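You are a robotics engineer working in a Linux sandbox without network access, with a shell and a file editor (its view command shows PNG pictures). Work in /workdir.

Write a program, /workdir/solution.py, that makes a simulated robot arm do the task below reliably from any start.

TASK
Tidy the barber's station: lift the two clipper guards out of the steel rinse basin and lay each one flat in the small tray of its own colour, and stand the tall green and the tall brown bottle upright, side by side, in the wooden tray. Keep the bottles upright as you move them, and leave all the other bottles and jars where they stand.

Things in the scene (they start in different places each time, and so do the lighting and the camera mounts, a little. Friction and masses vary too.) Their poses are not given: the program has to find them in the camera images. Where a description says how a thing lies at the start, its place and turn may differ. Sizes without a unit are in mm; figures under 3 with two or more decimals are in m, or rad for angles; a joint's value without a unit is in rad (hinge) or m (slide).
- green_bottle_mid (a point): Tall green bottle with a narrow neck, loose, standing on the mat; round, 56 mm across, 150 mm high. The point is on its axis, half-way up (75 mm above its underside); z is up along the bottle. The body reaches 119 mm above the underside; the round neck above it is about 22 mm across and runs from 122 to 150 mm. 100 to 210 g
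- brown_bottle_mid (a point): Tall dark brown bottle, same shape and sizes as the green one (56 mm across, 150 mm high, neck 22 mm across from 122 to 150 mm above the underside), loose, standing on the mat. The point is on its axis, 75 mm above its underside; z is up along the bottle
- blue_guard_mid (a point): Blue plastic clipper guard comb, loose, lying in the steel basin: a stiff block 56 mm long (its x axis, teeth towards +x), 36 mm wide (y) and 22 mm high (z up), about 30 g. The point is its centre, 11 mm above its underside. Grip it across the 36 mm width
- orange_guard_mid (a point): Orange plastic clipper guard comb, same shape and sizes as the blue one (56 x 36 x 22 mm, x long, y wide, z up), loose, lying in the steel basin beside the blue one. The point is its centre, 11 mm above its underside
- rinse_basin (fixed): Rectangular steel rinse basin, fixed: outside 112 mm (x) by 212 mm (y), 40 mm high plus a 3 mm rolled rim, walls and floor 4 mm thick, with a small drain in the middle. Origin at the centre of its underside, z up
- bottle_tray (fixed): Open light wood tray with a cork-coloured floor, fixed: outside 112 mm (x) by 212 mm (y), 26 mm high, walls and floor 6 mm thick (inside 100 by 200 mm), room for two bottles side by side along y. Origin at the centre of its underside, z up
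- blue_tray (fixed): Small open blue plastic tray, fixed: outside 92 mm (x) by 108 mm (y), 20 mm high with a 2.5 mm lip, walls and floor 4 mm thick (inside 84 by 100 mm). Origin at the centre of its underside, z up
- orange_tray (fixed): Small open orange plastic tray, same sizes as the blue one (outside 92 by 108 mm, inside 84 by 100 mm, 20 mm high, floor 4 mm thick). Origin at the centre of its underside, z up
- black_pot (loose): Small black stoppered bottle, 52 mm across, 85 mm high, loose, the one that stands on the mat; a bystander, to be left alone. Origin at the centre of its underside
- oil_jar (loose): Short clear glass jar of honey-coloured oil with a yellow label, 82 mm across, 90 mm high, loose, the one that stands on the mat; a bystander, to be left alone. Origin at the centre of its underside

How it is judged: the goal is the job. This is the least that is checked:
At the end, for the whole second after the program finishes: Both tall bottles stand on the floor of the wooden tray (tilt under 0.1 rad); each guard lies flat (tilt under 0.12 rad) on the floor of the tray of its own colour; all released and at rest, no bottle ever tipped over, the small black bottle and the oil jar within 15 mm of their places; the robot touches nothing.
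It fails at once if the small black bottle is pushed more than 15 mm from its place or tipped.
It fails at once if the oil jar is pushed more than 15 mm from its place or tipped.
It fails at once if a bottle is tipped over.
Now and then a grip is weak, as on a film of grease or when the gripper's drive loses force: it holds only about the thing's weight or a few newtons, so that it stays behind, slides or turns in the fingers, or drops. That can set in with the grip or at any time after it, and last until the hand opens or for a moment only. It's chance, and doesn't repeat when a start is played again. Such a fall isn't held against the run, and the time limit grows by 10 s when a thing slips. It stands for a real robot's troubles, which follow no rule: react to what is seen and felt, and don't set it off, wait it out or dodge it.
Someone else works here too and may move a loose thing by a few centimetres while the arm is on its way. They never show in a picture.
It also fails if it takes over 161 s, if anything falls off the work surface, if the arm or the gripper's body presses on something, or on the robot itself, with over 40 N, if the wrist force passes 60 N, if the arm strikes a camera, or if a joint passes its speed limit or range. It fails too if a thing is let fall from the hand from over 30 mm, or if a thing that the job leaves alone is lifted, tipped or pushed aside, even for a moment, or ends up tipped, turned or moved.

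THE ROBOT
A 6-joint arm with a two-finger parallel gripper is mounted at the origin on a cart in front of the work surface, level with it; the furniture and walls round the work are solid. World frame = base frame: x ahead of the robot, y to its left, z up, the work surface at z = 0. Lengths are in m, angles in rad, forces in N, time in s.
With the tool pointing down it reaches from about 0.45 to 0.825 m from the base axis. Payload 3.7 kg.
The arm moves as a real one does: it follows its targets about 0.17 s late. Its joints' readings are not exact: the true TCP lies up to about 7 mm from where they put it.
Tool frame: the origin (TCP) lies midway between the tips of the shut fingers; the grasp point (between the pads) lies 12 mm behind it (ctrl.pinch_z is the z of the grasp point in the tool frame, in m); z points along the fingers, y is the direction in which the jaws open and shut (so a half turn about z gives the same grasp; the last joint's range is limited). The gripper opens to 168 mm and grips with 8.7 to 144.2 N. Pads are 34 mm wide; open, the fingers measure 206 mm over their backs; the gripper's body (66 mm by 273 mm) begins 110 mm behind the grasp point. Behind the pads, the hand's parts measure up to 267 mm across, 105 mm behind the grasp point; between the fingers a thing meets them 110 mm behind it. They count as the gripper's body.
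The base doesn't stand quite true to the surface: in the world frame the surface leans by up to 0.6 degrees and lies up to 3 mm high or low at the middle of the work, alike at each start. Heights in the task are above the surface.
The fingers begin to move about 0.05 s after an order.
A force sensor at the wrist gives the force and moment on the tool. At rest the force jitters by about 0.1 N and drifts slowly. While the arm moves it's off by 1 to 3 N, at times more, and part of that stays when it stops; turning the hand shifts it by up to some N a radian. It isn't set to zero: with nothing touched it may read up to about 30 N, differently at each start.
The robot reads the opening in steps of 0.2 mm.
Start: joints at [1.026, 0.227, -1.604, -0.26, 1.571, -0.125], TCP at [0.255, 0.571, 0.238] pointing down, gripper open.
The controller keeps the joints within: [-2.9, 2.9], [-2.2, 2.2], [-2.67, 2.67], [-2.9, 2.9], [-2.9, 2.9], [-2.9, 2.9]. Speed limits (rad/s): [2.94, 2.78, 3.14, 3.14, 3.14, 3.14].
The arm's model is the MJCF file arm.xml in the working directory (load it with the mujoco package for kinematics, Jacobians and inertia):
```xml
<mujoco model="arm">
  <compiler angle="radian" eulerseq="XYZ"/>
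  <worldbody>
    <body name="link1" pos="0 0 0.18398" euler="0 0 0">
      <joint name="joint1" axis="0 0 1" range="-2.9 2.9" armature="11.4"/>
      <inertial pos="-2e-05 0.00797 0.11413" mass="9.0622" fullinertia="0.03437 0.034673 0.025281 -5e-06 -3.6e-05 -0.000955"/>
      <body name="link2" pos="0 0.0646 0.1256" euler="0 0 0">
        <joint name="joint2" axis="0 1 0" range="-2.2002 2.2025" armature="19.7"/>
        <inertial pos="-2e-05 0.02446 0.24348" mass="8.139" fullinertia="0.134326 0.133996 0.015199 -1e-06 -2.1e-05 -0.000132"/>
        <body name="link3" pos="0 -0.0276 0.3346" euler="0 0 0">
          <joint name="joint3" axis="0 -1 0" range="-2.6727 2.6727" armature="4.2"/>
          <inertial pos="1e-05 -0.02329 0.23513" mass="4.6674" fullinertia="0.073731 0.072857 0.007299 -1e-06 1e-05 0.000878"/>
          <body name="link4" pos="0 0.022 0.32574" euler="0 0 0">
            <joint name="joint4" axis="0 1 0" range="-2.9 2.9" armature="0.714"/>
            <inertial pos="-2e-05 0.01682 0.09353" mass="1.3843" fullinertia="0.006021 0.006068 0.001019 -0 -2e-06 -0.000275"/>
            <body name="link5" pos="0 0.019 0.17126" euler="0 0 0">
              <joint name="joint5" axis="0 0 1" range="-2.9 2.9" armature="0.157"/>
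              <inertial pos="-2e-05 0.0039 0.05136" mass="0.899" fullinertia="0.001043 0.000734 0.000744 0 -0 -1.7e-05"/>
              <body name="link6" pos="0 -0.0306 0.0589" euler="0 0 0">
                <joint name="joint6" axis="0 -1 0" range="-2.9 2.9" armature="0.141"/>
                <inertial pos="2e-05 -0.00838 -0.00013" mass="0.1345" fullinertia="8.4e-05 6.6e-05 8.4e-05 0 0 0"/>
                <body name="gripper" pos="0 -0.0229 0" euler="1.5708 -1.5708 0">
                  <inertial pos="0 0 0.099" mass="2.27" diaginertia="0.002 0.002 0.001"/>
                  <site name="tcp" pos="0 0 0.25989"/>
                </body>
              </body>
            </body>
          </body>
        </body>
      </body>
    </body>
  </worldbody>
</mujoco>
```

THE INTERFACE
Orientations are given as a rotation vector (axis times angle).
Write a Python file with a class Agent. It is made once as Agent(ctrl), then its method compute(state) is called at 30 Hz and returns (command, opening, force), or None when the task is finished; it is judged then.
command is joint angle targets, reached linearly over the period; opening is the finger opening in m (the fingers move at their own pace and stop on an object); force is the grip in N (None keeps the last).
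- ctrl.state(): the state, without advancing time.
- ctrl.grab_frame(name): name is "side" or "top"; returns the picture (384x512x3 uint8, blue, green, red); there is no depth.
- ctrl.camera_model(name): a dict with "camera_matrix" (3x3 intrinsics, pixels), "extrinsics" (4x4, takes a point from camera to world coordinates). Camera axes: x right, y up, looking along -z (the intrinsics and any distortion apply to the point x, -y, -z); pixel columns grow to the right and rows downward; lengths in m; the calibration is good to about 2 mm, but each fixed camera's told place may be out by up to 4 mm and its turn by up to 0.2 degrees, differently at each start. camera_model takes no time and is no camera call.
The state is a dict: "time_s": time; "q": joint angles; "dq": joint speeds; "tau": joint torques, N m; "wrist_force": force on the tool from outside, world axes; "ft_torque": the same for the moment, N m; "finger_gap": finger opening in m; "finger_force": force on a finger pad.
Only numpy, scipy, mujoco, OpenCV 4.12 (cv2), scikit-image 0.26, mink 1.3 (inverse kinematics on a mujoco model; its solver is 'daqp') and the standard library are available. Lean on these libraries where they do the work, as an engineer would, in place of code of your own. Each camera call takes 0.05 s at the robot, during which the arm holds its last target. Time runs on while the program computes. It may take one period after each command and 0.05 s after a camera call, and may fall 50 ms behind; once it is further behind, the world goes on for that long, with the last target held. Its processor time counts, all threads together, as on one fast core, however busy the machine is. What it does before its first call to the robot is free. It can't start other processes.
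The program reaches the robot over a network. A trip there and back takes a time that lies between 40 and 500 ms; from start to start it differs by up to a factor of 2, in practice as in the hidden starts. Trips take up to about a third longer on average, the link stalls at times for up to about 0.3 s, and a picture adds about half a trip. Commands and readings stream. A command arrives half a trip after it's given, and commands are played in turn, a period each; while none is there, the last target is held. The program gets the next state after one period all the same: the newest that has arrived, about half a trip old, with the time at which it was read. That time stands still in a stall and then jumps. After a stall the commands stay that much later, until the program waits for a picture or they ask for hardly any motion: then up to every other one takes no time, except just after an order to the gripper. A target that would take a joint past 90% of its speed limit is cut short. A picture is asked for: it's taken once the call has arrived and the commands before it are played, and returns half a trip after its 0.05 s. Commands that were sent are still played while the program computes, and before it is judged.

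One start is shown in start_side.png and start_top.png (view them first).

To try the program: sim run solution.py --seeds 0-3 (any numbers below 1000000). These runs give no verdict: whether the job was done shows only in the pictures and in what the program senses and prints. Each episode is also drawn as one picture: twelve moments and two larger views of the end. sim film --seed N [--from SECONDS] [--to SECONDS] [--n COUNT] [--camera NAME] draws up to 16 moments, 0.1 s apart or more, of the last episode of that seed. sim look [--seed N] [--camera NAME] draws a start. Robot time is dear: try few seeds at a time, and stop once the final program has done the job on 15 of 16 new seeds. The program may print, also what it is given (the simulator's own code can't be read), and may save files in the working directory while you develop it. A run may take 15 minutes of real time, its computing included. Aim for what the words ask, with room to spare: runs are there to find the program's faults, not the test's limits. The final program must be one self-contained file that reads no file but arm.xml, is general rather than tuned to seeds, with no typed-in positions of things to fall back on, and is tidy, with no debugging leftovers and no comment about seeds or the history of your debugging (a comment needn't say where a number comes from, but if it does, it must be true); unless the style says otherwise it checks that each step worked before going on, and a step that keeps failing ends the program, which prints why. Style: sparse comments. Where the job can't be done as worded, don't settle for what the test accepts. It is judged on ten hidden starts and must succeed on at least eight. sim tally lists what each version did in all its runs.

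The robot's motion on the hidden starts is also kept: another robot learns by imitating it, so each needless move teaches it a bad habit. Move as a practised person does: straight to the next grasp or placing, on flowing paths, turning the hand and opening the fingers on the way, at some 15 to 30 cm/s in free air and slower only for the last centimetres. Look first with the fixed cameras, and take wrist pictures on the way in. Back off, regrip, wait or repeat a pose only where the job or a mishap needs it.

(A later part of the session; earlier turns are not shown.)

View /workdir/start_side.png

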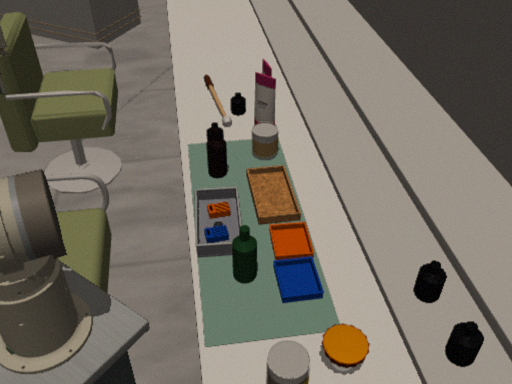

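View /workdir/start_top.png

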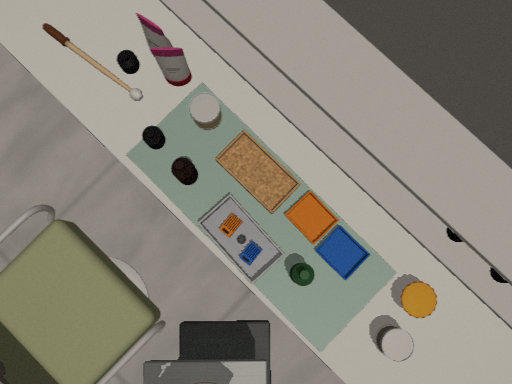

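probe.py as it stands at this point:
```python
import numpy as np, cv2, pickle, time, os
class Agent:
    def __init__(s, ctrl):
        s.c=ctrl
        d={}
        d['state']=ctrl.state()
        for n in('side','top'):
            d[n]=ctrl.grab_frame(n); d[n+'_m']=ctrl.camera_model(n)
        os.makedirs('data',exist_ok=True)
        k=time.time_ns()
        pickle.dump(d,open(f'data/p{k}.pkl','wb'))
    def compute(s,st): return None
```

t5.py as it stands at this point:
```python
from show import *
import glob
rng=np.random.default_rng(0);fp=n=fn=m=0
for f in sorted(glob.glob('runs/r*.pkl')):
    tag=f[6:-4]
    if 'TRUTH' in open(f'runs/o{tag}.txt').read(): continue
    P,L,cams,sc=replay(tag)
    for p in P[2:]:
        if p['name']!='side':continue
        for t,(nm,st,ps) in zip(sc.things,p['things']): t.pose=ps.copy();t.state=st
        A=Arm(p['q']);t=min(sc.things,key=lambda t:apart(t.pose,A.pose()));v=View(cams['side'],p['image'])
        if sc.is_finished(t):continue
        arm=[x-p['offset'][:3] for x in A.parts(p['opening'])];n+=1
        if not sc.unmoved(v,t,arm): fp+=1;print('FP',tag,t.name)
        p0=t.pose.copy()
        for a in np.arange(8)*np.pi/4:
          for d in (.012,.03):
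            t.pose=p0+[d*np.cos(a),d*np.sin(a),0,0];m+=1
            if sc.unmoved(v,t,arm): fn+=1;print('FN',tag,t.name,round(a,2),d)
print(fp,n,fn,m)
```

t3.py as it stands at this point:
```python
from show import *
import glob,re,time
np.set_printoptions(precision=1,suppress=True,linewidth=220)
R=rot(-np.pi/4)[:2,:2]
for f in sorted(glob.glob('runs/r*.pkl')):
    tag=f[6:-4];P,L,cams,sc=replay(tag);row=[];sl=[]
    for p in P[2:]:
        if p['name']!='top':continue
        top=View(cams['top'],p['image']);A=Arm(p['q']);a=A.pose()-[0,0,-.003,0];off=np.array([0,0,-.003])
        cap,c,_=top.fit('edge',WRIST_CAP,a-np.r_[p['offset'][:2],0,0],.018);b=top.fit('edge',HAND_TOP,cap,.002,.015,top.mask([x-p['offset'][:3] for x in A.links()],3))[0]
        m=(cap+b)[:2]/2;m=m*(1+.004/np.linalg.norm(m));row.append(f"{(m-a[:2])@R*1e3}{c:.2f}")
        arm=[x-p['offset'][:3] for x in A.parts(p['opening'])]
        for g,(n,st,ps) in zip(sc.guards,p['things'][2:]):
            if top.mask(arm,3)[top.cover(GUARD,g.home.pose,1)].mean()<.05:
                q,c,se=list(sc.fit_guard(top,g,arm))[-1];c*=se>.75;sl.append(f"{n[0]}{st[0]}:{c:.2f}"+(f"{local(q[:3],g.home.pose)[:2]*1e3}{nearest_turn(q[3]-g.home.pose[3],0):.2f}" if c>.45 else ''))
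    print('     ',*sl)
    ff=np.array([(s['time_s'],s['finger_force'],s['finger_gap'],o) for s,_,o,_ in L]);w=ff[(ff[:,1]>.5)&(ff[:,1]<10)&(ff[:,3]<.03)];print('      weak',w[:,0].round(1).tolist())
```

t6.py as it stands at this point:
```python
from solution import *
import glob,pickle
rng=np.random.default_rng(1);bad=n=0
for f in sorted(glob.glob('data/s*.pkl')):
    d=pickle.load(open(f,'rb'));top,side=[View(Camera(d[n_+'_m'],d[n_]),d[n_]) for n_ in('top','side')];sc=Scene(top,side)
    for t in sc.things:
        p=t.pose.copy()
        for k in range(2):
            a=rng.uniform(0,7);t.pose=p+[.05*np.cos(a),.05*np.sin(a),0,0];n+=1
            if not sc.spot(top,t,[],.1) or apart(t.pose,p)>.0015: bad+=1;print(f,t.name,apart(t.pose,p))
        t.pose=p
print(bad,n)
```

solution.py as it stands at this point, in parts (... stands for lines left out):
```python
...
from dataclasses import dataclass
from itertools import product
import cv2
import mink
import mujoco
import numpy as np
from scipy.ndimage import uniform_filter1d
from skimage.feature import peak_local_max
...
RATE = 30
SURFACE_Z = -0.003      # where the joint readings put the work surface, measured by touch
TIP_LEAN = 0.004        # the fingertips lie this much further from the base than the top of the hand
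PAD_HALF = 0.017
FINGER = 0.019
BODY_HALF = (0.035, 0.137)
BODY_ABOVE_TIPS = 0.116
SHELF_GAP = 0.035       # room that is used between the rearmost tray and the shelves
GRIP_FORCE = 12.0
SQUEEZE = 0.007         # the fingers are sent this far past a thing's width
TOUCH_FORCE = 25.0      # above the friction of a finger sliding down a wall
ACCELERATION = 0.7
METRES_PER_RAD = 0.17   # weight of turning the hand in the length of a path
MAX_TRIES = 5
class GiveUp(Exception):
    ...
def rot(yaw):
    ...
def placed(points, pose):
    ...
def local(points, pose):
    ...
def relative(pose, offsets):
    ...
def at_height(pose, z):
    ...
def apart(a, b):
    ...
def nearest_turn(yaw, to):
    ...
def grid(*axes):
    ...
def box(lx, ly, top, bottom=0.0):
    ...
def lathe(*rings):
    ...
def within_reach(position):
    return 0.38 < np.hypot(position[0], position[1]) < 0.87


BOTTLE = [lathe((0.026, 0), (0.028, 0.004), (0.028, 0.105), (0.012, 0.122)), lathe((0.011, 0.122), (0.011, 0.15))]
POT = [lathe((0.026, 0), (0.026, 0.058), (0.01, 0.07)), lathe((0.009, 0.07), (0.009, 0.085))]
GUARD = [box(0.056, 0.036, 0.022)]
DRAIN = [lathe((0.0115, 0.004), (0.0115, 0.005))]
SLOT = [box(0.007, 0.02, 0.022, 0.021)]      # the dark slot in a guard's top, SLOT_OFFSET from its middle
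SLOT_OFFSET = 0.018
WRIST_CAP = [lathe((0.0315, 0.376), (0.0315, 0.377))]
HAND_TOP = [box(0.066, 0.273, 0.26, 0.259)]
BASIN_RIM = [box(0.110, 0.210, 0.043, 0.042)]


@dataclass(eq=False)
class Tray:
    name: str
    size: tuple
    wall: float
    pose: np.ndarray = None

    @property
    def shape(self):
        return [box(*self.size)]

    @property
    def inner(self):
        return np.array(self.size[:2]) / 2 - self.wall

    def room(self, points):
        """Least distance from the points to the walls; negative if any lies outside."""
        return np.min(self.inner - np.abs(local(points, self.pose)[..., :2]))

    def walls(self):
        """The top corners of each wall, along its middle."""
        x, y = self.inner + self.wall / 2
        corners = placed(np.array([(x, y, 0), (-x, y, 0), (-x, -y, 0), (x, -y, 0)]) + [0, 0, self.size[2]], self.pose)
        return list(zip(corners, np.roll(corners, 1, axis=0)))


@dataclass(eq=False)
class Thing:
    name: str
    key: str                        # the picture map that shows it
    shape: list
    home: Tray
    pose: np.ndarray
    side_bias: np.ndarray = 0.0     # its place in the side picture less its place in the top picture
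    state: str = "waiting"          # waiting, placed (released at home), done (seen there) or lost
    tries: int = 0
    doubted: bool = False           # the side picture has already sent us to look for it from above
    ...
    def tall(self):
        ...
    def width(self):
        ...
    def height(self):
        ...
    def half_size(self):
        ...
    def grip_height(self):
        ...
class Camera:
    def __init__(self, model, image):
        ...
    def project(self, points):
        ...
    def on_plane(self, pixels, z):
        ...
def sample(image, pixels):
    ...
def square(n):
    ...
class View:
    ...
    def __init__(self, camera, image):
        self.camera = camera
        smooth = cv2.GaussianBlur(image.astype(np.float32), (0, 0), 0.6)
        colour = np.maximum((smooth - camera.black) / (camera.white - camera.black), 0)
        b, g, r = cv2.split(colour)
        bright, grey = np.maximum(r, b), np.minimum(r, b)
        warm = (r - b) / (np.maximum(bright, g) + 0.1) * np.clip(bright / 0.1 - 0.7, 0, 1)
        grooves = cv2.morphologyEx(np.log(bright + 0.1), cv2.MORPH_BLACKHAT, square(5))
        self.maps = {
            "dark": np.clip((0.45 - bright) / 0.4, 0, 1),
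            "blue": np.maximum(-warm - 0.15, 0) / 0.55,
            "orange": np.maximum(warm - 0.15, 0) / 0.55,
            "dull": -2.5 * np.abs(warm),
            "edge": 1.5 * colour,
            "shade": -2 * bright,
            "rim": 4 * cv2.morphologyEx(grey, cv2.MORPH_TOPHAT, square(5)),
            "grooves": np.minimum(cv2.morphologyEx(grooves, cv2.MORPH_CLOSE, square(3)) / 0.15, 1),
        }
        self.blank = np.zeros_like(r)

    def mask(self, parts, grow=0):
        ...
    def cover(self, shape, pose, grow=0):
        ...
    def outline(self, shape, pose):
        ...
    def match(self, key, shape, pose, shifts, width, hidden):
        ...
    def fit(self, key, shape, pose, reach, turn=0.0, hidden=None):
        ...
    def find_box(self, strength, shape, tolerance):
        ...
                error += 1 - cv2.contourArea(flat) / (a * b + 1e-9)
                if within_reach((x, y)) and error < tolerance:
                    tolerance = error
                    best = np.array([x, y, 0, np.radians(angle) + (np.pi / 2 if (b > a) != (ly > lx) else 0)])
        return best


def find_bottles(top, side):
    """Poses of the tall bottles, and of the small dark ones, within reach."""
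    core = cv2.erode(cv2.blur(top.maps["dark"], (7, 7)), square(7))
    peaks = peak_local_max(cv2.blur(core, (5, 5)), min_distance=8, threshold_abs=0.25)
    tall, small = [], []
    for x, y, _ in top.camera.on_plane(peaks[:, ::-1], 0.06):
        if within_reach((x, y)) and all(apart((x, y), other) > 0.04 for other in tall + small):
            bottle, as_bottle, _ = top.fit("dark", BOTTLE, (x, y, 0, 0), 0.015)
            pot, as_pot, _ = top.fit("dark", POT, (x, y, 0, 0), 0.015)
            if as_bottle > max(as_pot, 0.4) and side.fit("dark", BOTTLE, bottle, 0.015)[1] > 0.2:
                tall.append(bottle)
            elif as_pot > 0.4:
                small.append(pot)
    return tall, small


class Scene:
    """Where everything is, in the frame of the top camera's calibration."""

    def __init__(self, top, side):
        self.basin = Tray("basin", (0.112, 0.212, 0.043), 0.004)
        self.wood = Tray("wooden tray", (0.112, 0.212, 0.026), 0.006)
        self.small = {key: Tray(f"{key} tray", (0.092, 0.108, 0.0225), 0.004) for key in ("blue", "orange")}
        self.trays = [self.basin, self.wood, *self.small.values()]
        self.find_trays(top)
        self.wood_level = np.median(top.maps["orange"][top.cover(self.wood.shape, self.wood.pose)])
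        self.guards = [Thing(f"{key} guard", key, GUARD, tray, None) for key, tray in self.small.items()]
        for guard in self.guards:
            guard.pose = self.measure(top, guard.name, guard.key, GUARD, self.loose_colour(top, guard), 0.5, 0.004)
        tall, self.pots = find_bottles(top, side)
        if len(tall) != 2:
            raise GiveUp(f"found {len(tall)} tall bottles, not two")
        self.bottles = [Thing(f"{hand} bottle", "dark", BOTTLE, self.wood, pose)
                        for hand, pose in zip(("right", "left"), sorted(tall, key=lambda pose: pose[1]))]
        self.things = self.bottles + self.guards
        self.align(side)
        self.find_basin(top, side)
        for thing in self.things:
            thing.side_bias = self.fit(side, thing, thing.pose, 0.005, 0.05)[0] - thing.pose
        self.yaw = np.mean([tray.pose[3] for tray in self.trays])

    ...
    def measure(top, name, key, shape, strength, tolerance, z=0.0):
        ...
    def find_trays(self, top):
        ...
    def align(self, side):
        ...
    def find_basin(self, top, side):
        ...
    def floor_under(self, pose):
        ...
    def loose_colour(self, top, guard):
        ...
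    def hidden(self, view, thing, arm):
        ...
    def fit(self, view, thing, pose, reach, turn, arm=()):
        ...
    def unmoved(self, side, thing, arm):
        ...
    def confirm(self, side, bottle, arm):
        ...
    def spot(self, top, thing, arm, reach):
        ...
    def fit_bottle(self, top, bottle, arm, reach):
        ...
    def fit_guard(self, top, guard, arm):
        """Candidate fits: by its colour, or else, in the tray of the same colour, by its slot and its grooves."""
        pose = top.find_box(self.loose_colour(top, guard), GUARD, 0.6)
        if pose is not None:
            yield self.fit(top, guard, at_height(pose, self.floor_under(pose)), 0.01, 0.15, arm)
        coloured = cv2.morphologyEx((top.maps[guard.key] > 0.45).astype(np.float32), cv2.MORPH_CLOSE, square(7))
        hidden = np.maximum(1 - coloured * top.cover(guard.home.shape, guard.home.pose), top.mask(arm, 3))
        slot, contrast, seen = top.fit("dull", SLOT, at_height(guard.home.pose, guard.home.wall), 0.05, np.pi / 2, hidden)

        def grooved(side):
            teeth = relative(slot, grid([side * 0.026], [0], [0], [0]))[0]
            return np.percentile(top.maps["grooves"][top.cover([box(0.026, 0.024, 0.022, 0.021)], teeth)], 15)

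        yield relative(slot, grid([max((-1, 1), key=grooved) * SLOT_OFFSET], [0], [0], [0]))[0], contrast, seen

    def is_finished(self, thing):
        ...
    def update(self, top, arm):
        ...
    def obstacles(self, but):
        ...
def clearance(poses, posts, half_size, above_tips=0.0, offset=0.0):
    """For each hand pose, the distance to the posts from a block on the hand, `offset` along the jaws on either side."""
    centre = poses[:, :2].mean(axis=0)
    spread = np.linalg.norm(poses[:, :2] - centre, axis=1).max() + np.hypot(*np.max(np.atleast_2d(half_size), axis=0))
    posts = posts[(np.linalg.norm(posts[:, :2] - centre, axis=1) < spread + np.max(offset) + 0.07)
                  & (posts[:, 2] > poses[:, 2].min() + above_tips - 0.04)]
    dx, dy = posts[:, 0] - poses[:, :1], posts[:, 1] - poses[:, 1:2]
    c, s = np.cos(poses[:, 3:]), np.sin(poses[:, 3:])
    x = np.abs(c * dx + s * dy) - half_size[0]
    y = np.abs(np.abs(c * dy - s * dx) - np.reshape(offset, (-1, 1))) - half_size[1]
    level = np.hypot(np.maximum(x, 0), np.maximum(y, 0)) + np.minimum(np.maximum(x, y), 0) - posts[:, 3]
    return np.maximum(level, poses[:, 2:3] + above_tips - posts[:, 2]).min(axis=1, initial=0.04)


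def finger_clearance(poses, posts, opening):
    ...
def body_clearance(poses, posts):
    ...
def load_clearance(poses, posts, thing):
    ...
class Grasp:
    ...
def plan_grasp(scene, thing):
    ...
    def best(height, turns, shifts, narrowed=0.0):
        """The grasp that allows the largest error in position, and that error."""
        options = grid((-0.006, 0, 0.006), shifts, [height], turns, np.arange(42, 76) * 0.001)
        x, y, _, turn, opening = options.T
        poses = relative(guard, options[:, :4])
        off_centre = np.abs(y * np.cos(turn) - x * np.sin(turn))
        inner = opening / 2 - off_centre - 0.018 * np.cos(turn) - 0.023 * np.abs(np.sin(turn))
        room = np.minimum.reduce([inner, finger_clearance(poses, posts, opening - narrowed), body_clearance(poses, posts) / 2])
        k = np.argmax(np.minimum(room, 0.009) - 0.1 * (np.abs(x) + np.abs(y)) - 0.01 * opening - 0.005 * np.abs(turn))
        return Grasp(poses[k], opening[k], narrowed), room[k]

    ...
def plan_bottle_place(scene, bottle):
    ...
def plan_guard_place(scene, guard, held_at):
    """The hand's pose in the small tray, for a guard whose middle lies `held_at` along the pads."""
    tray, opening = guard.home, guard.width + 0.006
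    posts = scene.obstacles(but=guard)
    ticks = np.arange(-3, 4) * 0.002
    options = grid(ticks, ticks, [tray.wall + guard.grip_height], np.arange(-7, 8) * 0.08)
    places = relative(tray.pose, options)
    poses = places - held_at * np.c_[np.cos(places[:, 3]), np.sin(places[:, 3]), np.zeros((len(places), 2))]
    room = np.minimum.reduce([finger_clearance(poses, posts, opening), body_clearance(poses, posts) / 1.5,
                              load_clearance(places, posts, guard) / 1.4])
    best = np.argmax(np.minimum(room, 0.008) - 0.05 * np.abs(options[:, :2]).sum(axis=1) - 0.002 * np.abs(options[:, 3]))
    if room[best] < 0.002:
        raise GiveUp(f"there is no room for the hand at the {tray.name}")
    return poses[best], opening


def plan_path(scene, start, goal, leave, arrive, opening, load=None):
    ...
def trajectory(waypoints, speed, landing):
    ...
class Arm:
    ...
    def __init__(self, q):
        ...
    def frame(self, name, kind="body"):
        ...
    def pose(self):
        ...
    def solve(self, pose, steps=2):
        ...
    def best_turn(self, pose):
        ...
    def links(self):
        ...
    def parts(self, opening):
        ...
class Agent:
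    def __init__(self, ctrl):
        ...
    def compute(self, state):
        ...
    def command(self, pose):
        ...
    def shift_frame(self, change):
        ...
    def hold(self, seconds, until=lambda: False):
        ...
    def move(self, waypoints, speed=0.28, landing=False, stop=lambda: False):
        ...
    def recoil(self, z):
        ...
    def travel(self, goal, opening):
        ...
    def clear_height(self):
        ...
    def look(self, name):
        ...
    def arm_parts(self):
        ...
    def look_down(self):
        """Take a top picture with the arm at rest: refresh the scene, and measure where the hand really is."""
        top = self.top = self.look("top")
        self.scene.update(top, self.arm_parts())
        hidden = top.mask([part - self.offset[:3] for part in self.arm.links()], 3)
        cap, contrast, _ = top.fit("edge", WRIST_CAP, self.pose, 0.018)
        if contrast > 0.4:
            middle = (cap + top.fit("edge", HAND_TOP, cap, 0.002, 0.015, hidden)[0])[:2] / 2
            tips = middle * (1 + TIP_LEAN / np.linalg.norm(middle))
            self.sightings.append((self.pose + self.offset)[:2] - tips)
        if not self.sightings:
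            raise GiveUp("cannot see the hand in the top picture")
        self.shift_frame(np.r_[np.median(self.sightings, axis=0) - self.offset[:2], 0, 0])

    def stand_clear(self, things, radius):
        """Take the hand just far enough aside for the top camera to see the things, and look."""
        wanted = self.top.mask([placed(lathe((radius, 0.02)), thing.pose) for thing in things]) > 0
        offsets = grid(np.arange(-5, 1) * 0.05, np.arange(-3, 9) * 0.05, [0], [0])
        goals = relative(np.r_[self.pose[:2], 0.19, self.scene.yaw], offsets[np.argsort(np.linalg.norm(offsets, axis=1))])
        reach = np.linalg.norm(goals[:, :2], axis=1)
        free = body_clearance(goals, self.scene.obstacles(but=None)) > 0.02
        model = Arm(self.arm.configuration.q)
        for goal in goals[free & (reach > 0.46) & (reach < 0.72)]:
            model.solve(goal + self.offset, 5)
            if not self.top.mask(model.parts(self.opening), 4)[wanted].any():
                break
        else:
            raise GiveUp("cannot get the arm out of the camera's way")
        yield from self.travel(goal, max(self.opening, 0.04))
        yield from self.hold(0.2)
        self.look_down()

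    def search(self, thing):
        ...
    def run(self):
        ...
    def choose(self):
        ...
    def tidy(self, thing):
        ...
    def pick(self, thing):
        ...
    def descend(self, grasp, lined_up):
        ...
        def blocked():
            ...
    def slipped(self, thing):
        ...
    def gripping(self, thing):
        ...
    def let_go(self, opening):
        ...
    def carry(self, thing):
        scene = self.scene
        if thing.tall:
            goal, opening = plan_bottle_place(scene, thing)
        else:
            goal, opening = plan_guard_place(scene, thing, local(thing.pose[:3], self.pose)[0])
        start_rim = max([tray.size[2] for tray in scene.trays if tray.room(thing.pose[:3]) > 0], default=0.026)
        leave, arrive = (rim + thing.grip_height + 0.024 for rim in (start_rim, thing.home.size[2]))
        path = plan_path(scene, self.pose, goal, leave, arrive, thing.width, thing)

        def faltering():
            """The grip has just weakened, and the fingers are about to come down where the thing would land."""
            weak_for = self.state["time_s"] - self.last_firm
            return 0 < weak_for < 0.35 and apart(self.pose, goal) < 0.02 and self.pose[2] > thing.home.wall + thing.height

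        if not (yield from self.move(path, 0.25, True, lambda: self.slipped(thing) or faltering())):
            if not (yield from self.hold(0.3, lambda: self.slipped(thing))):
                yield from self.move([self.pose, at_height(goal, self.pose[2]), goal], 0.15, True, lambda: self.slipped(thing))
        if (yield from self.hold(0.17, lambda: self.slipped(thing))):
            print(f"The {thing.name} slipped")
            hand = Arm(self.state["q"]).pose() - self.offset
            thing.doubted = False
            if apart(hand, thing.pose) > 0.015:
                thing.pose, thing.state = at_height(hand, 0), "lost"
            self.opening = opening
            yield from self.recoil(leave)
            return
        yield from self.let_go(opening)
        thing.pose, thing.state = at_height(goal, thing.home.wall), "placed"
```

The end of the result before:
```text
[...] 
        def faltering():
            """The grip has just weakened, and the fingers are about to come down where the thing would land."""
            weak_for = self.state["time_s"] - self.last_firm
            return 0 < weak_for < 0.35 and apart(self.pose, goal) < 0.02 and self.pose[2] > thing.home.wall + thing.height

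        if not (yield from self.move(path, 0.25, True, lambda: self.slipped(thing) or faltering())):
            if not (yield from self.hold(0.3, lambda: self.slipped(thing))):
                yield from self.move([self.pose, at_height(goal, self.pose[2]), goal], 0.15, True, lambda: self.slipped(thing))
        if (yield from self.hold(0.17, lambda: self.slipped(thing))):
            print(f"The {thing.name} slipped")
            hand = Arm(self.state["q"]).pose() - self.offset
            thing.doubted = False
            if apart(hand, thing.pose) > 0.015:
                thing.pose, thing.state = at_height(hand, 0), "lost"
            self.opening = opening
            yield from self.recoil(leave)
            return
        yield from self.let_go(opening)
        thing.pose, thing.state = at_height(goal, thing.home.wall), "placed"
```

```bash
cd /workdir; python - <<'E'
s=open('solution.py').read()
def rep(a,b):
    global s
    assert s.count(a)==1,(s.count(a),a)
    s=s.replace(a,b)
rep('''        slot, contrast, seen = top.fit("dull", SLOT, at_height(guard.home.pose, guard.home.wall), 0.05, np.pi / 2, hidden)
''','''        floor = at_height(guard.home.pose, guard.home.wall)
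        slot, contrast, seen = top.fit("dull", SLOT, floor, 0.05, np.pi / 2, hidden)
''')
rep('"""For each hand pose, the distance to the posts from a block on the hand, `offset` along the jaws on either side."""','"""For each hand pose, the distance to the posts from a block on the hand, set `offset` to either side."""')
rep("np.hypot(*np.max(np.atleast_2d(half_size), axis=0))","np.hypot(*half_size)")
rep('''        room = np.minimum.reduce([inner, finger_clearance(poses, posts, opening - narrowed), body_clearance(poses, posts) / 2])
''','''        outer = finger_clearance(poses, posts, opening - narrowed)
        room = np.minimum.reduce([inner, outer, body_clearance(poses, posts) / 2])
''')
rep('''    best = np.argmax(np.minimum(room, 0.008) - 0.05 * np.abs(options[:, :2]).sum(axis=1) - 0.002 * np.abs(options[:, 3]))
''','''    best = np.argmax(np.minimum(room, 0.008) - np.abs(options) @ [0.05, 0.05, 0, 0.002])
''')
rep('''        goals = relative(np.r_[self.pose[:2], 0.19, self.scene.yaw], offsets[np.argsort(np.linalg.norm(offsets, axis=1))])
''','''        offsets = offsets[np.argsort(np.linalg.norm(offsets, axis=1))]
        goals = relative(np.r_[self.pose[:2], 0.19, self.scene.yaw], offsets)
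''')
a=s.index("        def faltering():");b=s.index('            print(f"The {thing.name} slipped")')
s=s[:a]+'''        def slipped():
            return self.slipped(thing)

        def faltering():
            """The grip has just weakened, and the fingers are about to come down where the thing would land."""
            just_weak = 0 < self.state["time_s"] - self.last_firm < 0.35
            return just_weak and apart(self.pose, goal) < 0.02 and self.pose[2] > thing.home.wall + thing.height

        arrived = yield from self.move(path, 0.25, True, lambda: slipped() or faltering())
        if not arrived and not (yield from self.hold(0.3, slipped)):
            yield from self.move([self.pose, at_height(goal, self.pose[2]), goal], 0.15, True, slipped)
        if (yield from self.hold(0.17, slipped)):
'''+s[b:]
rep("# the side picture has already sent us to look for it from above","# the side picture has already set off a search for it")
open('solution.py','w').write(s)
E
awk 'length>120' solution.py; sim run solution.py --seeds 1000-1007 | sed 's/peaks (.*limit): //; /printed:/d'
```

```text
seed 1000: ran (31.67 s, 0.11 s of it while the program computed)
  {'wrist_N': 6.88, 'joint_speed': 0.33}
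    Done at 30.0 s
seed 1001: ran (39.89 s, 0.17 s of it while the program computed)
  {'wrist_N': 5.59, 'joint_speed': 0.35}
    The left bottle slipped
    The right bottle slipped
    Done at 38.2 s
seed 1002: ran (32.59 s, 0.11 s of it while the program computed)
  {'wrist_N': 6.65, 'joint_speed': 0.35}
    Done at 30.9 s
seed 1003: ran (32.91 s, 0.12 s of it while the program computed)
  {'wrist_N': 6.37, 'joint_speed': 0.32}
    Done at 31.0 s
seed 1004: ran (30.64 s, 0.09 s of it while the program computed)
  {'wrist_N': 7.28, 'joint_speed': 0.33}
    Done at 29.0 s
seed 1005: ran (37.44 s, 0.1 s of it while the program computed)
  {'wrist_N': 7.27, 'joint_speed': 0.3}
    The right bottle slipped
    Done at 35.6 s
seed 1006: ran (31.74 s, 0.1 s of it while the program computed)
  {'wrist_N': 6.99, 'joint_speed': 0.32}
    Done at 30.1 s
seed 1007: ran (1.8 s, 0.05 s of it while the program computed)
  {'wrist_N': 0.03, 'joint_speed': 0.0}
    Stopped at 0.0 s: found 1 tall bottles, not two
seed 1000 drawn, picture: /workdir/pics/film_93_1000.png
seed 1001 drawn, picture: /workdir/pics/film_93_1001.png
seed 1002 drawn, picture: /workdir/pics/film_93_1002.png
seed 1003 drawn, picture: /workdir/pics/film_93_1003.png
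seed 1004 drawn, picture: /workdir/pics/film_93_1004.png
seed 1005 drawn, picture: /workdir/pics/film_93_1005.png
seed 1006 drawn, picture: /workdir/pics/film_93_1006.png
8 run
```

```bash
cd /workdir; sim run probe.py --seeds 1007 >/dev/null; mv data/p*.pkl data/s1007.pkl; python - <<'E'
from solution import *
import pickle
d=pickle.load(open('data/s1007.pkl','rb'));top,side=[View(Camera(d[n+'_m'],d[n]),d[n]) for n in('top','side')]
of=View.fit
def fit(s,key,shape,*a,**k):
    r=of(s,key,shape,*a,**k);print(s is top,shape is BOTTLE,r[0].round(3),r[1]);return r
View.fit=fit
find_bottles(top,side);print(top.camera.black,top.camera.white)
g=lambda v:cv2.applyColorMap((v.maps['dark']*255).astype('u1'),cv2.COLORMAP_JET)
cv2.imwrite('a.png',cv2.resize(np.vstack([np.hstack([d['top'],d['side']]),np.hstack([g(top),g(side)])]),None,fx=1.6,fy=1.6))
E
```

View /workdir/a.png

```text
True True [0.785 0.09  0.    0.   ] 0.47507435
True False [0.783 0.088 0.    0.   ] 0.9068856
True True [0.703 0.03  0.    0.   ] 0.91814786
True False [0.702 0.029 0.    0.   ] 0.65298647
False True [0.701 0.031 0.    0.   ] 0.83030164
True True [0.14  0.456 0.    0.   ] 0.17147057
True False [0.126 0.49  0.    0.   ] 0.230598
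True True [0.159 0.472 0.    0.   ] 0.1130794
True False [0.159 0.471 0.    0.   ] 0.110722065
True True [ 0.384 -0.296  0.     0.   ] 0.38695168
True False [ 0.383 -0.297  0.     0.   ] 0.38664654
[ 9.     9.    10.862] [153. 154. 153.]
```

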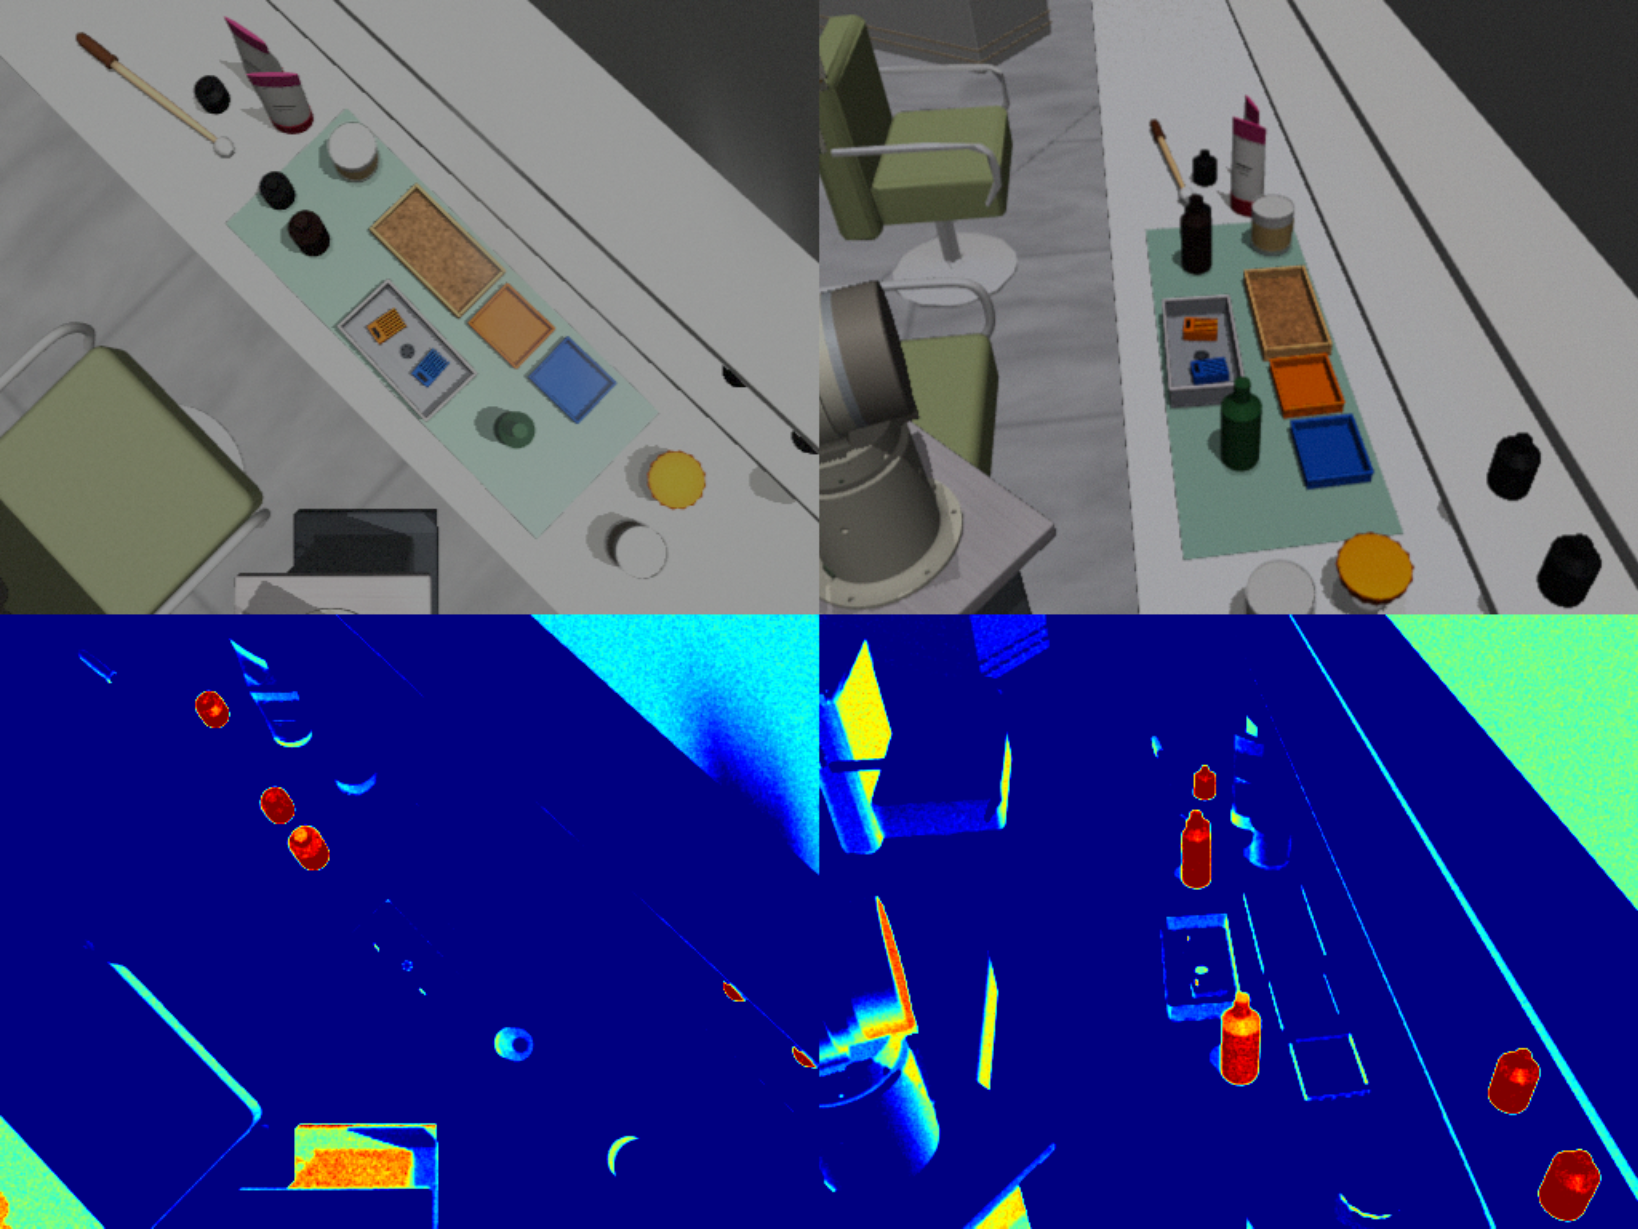

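```bash
cd /workdir; cp solution.py v1.py; cat > t7.py <<'E'
import sys,glob,pickle,importlib,collections,time
S=importlib.import_module(sys.argv[1]);import v1 as B
import numpy as np,cv2
rng=np.random.default_rng(0);Y,X=np.mgrid[:384,:512]
def glare(im,c,a):
    w=(a*np.exp(-((X-c[0])**2+(Y-c[1])**2)/(2*rng.uniform(40,80)**2)))[...,None];return (im+w*(200-im.astype('f4'))).astype('u1')
def scene(M,d,t,s):
    top,side=M.View(M.Camera(d['top_m'],t),t),M.View(M.Camera(d['side_m'],s),s);return M.Scene(top,side),top,side
C=collections.Counter();E=[];T=[]
for f in sorted(glob.glob('data/s*.pkl')):
    d=pickle.load(open(f,'rb'))
    try: ref,top,side=scene(B if '1007' not in f else S,d,d['top'],d['side'])
    except Exception as e: print(f,e);continue
    for k in range(7):
        tg=(ref.things+ref.trays)[[0,0,1,2,6,0,1][k]].pose[:3]+[0,0,.05];t,s=d['top'],d['side']
        if 0<k<5: t=glare(t,top.camera.project(tg)+rng.normal(0,12,2),rng.uniform(.15,.3))
        if k>=5: s=glare(s,side.camera.project(tg)+rng.normal(0,12,2),rng.uniform(.15,.3))
        t0=time.process_time()
        try: sc,tp,sd=scene(S,d,t,s)
        except S.GiveUp as e: C[k,str(e)]+=1;continue
        T.append(time.process_time()-t0)
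        e=[S.apart(a.pose,b.pose) for a,b in zip(sc.things+sc.trays,ref.things+ref.trays)];E.append(e)
        if max(e)>.003: C[k,'off',int(np.argmax(e)),round(max(e),3)]+=1
        if len(sc.pots)!=1: C[k,'pots',len(sc.pots)]+=1
        for th in sc.things:
            if not sc.unmoved(sd,th,[]): C[k,'moved',th.name]+=1
            if not sc.spot(tp,th,[],.06): C[k,'nospot',th.name]+=1
for x in sorted(C.items(),key=str):print(x)
print((np.percentile(E,95,axis=0)*1e3).round(1),np.max(T))
E
python - <<'E'
s=open('solution.py').read()
def rep(a,b):
    global s
    assert s.count(a)==1,(s.count(a),a)
    s=s.replace(a,b)
rep('''        self.maps = {
            "dark": np.clip((0.45 - bright) / 0.4, 0, 1),''','''        # Glare lifts the blacks in patches, so darkness is judged against the darkest area nearby.
        veil = cv2.blur(np.minimum(cv2.erode(cv2.blur(bright, (5, 5)), square(71)), 0.4), (31, 31))
        self.maps = {
            "dark": np.clip((0.45 - (bright - veil) / (1 - veil)) / 0.4, 0, 1),''')
open('solution.py','w').write(s)
E
export OMP_NUM_THREADS=1; python t7.py v1 > o1.txt & python t7.py solution > o2.txt; wait; cat o1.txt; echo; cat o2.txt
```

```text
data/s1007.pkl found 1 tall bottles, not two
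((1, 'found 1 tall bottles, not two'), 40)
((1, 'nospot', 'right bottle'), 1)
((2, 'found 1 tall bottles, not two'), 39)
((2, 'nospot', 'left bottle'), 4)
((2, 'pots', 0), 2)
((3, 'found 1 tall bottles, not two'), 8)
((3, 'nospot', 'left bottle'), 1)
((4, 'found 1 tall bottles, not two'), 20)
((4, 'nospot', 'right bottle'), 3)
((5, 'found 1 tall bottles, not two'), 1)
((5, 'moved', 'right bottle'), 23)
((6, 'found 1 tall bottles, not two'), 15)
((6, 'moved', 'left bottle'), 19)
[0.4 0.5 0.4 0.4 0.3 0.5 0.5 0.4] 0.3583627050000002

((0, 'found 3 tall bottles, not two'), 1)
((0, 'pots', 2), 8)
((1, 'found 1 tall bottles, not two'), 1)
((1, 'pots', 2), 8)
((2, 'found 3 tall bottles, not two'), 1)
((2, 'pots', 2), 6)
((3, 'found 3 tall bottles, not two'), 1)
((3, 'pots', 2), 4)
((4, 'pots', 2), 8)
((5, 'found 3 tall bottles, not two'), 1)
((5, 'pots', 2), 8)
((6, 'found 3 tall bottles, not two'), 1)
((6, 'pots', 2), 8)
[0.5 0.5 0.5 0.4 0.4 0.5 0.5 0.4] 0.4855219109999993
```

```bash
cd /workdir; python - <<'E'
s=open('solution.py').read()
a=s.index("def find_bottles");b=s.index("class Scene")
s=s[:a]+'''def find_bottles(top, side):
    """Poses of the two tall bottles, and of the small dark ones within reach."""
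    core = cv2.erode(cv2.blur(top.maps["dark"], (7, 7)), square(7))
    peaks = peak_local_max(cv2.blur(core, (5, 5)), min_distance=8, threshold_abs=0.25)
    tall, small = [], []
    for x, y, _ in top.camera.on_plane(peaks[:, ::-1], 0.06):
        if within_reach((x, y)) and all(apart((x, y), pose) > 0.04 for _, pose in tall + small):
            bottle, as_bottle, _ = top.fit("dark", BOTTLE, (x, y, 0, 0), 0.015)
            if as_bottle < 0.3:
                continue
            pot, as_pot, _ = top.fit("dark", POT, (x, y, 0, 0), 0.015)
            merit = as_bottle + side.fit("dark", BOTTLE, bottle, 0.015)[1]
            if as_bottle > as_pot and merit > 1.0:
                tall.append((merit, bottle))
            elif as_pot > 0.65:
                small.append((as_pot, pot))
    if len(tall) < 2:
        raise GiveUp("cannot find both tall bottles")
    tall.sort(key=lambda entry: -entry[0])
    return [pose for _, pose in tall[:2]], [pose for _, pose in small]


'''+s[b:]
s=s.replace('''        if len(tall) != 2:
            raise GiveUp(f"found {len(tall)} tall bottles, not two")
''','')
open('solution.py','w').write(s)
d=s.replace('''            if as_bottle > as_pot and''','''            LOG.append((round(float(as_bottle),2),round(float(as_pot),2),round(float(merit),2),bottle[:2].round(2).tolist()))
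            if as_bottle > as_pot and''')+'''
LOG=[]
import atexit
@atexit.register
def _():
    A=np.array([l[:3] for l in LOG]);T=A[(A[:,0]>A[:,1])&(A[:,2]>1)]
    print('tall',len(T),np.percentile(T[:,0]-T[:,1],[0,1,5,50]),np.percentile(T[:,2],[0,1,5,50]))
    print(sorted([l for l in LOG if not(l[0]>l[1]+.04 and l[2]>1.25) and not(l[1]>.72 and l[0]<l[1]-.2)],key=lambda l:-l[2])[:25])
'''
open('dbg.py','w').write(d)
E
export OMP_NUM_THREADS=1; python t7.py dbg & python t5.py > o1.txt & python t6.py > o2.txt & python t3.py | grep -v weak | tr ' ' '\n' | grep -E '^[bo][pd]:' | cut -c1-7 | sort | tr '\n' ' ' > o3.txt; wait; cat o1.txt o2.txt o3.txt
```

```text
((1, 'cannot find both tall bottles'), 1)
[0.5 0.5 0.5 0.4 0.4 0.5 0.5 0.4] 0.4858292909999875
tall 813 [0.04 0.09 0.15 0.27] [1.3  1.38 1.47 1.74]
[(0.67, 0.63, 1.34, [0.66, 0.01]), (0.53, 0.49, 1.3, [0.69, 0.02]), (0.38, 0.41, 1.26, [0.38, -0.3]), (0.48, 0.43, 0.7, [0.34, -0.48]), (0.48, 0.43, 0.7, [0.34, -0.48]), (0.48, 0.43, 0.7, [0.34, -0.48]), (0.48, 0.43, 0.7, [0.34, -0.48]), (0.47, 0.42, 0.69, [0.34, -0.48]), (0.3, 0.7, 0.61, [0.74, 0.12]), (0.3, 0.7, 0.61, [0.74, 0.12]), (0.3, 0.7, 0.61, [0.74, 0.12]), (0.3, 0.7, 0.61, [0.74, 0.12]), (0.38, 0.36, 0.6, [0.34, -0.48]), (0.38, 0.42, 0.59, [0.78, -0.06]), (0.38, 0.43, 0.59, [0.78, -0.06]), (0.38, 0.43, 0.59, [0.78, -0.06]), (0.41, 0.44, 0.57, [0.78, -0.06]), (0.38, 0.42, 0.55, [0.78, -0.06]), (0.38, 0.42, 0.54, [0.78, -0.06]), (0.3, 0.35, 0.52, [0.78, -0.06]), (0.33, 0.48, 0.44, [0.77, -0.05]), (0.31, 0.46, 0.43, [0.77, -0.05]), (0.33, 0.3, 0.43, [0.48, -0.04]), (0.31, 0.46, 0.42, [0.77, -0.05]), (0.31, 0.45, 0.42, [0.77, -0.05])]
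FP 104 orange guard
FP 104 orange guard
FP 11 blue guard
FN 21 orange guard 3.93 0.012
FP 8 blue guard
FP 8 blue guard
5 78 1 1248
0 464
bd:0.70 bd:0.73 bd:0.73 bd:0.73 bd:0.73 bd:0.73 bd:0.74 bd:0.74 bd:0.79 bd:0.83 bd:0.83 bd:0.88 bd:0.91 bp:0.72 bp:0.72 bp:0.73 bp:0.83 bp:0.83 bp:0.83 bp:0.86 bp:0.86 bp:0.88 bp:0.88 bp:0.89 od:0.78 od:0.84 od:0.85 od:0.88 od:0.88 od:0.89 od:0.93 op:0.77 op:0.78 op:0.82 op:0.85 op:0.85 op:0.86 op:0.88 op:0.88 op:0.88 op:0.92
```

```bash
cd /workdir; sed -i 's/(top.maps\[guard.key\] > 0.45)/(top.maps[guard.key] > 0.25)/; s/        if contrast > 0.4:/        if contrast > 0.3:/' solution.py; grep -n "contrast > 0.3:\|> 0.25).astype" solution.py; python t3.py | grep -v weak | tr ' ' '\n' | grep -E '^[bo][wpd]:' | cut -c1-6 | sort | uniq -c | tr '\n' ' '; (sim run solution.py --seeds 1007; sim run solution.py --seeds 2000-2007) | sed 's/peaks (.*limit): //; /printed:/d'
```

```text
440:        coloured = cv2.morphologyEx((top.maps[guard.key] > 0.25).astype(np.float32), cv2.MORPH_CLOSE, square(7))
786:        if contrast > 0.3:
      9 bd:0.7       3 bd:0.8       1 bd:0.9       3 bp:0.7       8 bp:0.8      82 bw:0.0       1 bw:0.8       1 od:0.7       5 od:0.8       1 od:0.9       2 op:0.7       7 op:0.8       1 op:0.9      76 ow:0.0 seed 1007: ran (30.94 s, 0.13 s of it while the program computed)
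  {'wrist_N': 4.83, 'joint_speed': 0.35}
    Done at 29.4 s
seed 1007 drawn, picture: /workdir/pics/film_95_1007.png
1 run
seed 2000: ran (34.09 s, 0.12 s of it while the program computed)
  {'wrist_N': 5.19, 'joint_speed': 0.33}
    Done at 32.3 s
seed 2001: ran (32.72 s, 0.17 s of it while the program computed)
  {'wrist_N': 6.23, 'joint_speed': 0.34}
    Done at 31.1 s
seed 2002: ran (32.3 s, 0.25 s of it while the program computed)
  {'wrist_N': 6.82, 'joint_speed': 0.32}
    Done at 30.6 s
seed 2003: ran (31.56 s, 0.42 s of it while the program computed)
  {'wrist_N': 7.36, 'joint_speed': 0.32}
    Done at 29.9 s
seed 2004: ran (30.56 s, 0.16 s of it while the program computed)
  {'wrist_N': 5.52, 'joint_speed': 0.34}
    Done at 28.9 s
seed 2005: ran (31.1 s, 0.36 s of it while the program computed)
  {'wrist_N': 5.88, 'joint_speed': 0.32}
    Done at 29.5 s
seed 2006: ran (33.44 s, 0.17 s of it while the program computed)
  {'wrist_N': 7.16, 'joint_speed': 0.35}
    Done at 31.7 s
seed 2007: ran (31.49 s, 0.24 s of it while the program computed)
  {'wrist_N': 3.73, 'joint_speed': 0.35}
    Done at 29.9 s
seed 2000 drawn, picture: /workdir/pics/film_103_2000.png
seed 2001 drawn, picture: /workdir/pics/film_103_2001.png
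seed 2002 drawn, picture: /workdir/pics/film_103_2002.png
seed 2003 drawn, picture: /workdir/pics/film_103_2003.png
seed 2004 drawn, picture: /workdir/pics/film_103_2004.png
seed 2005 drawn, picture: /workdir/pics/film_103_2005.png
seed 2006 drawn, picture: /workdir/pics/film_103_2006.png
seed 2007 drawn, picture: /workdir/pics/film_103_2007.png
8 run
```

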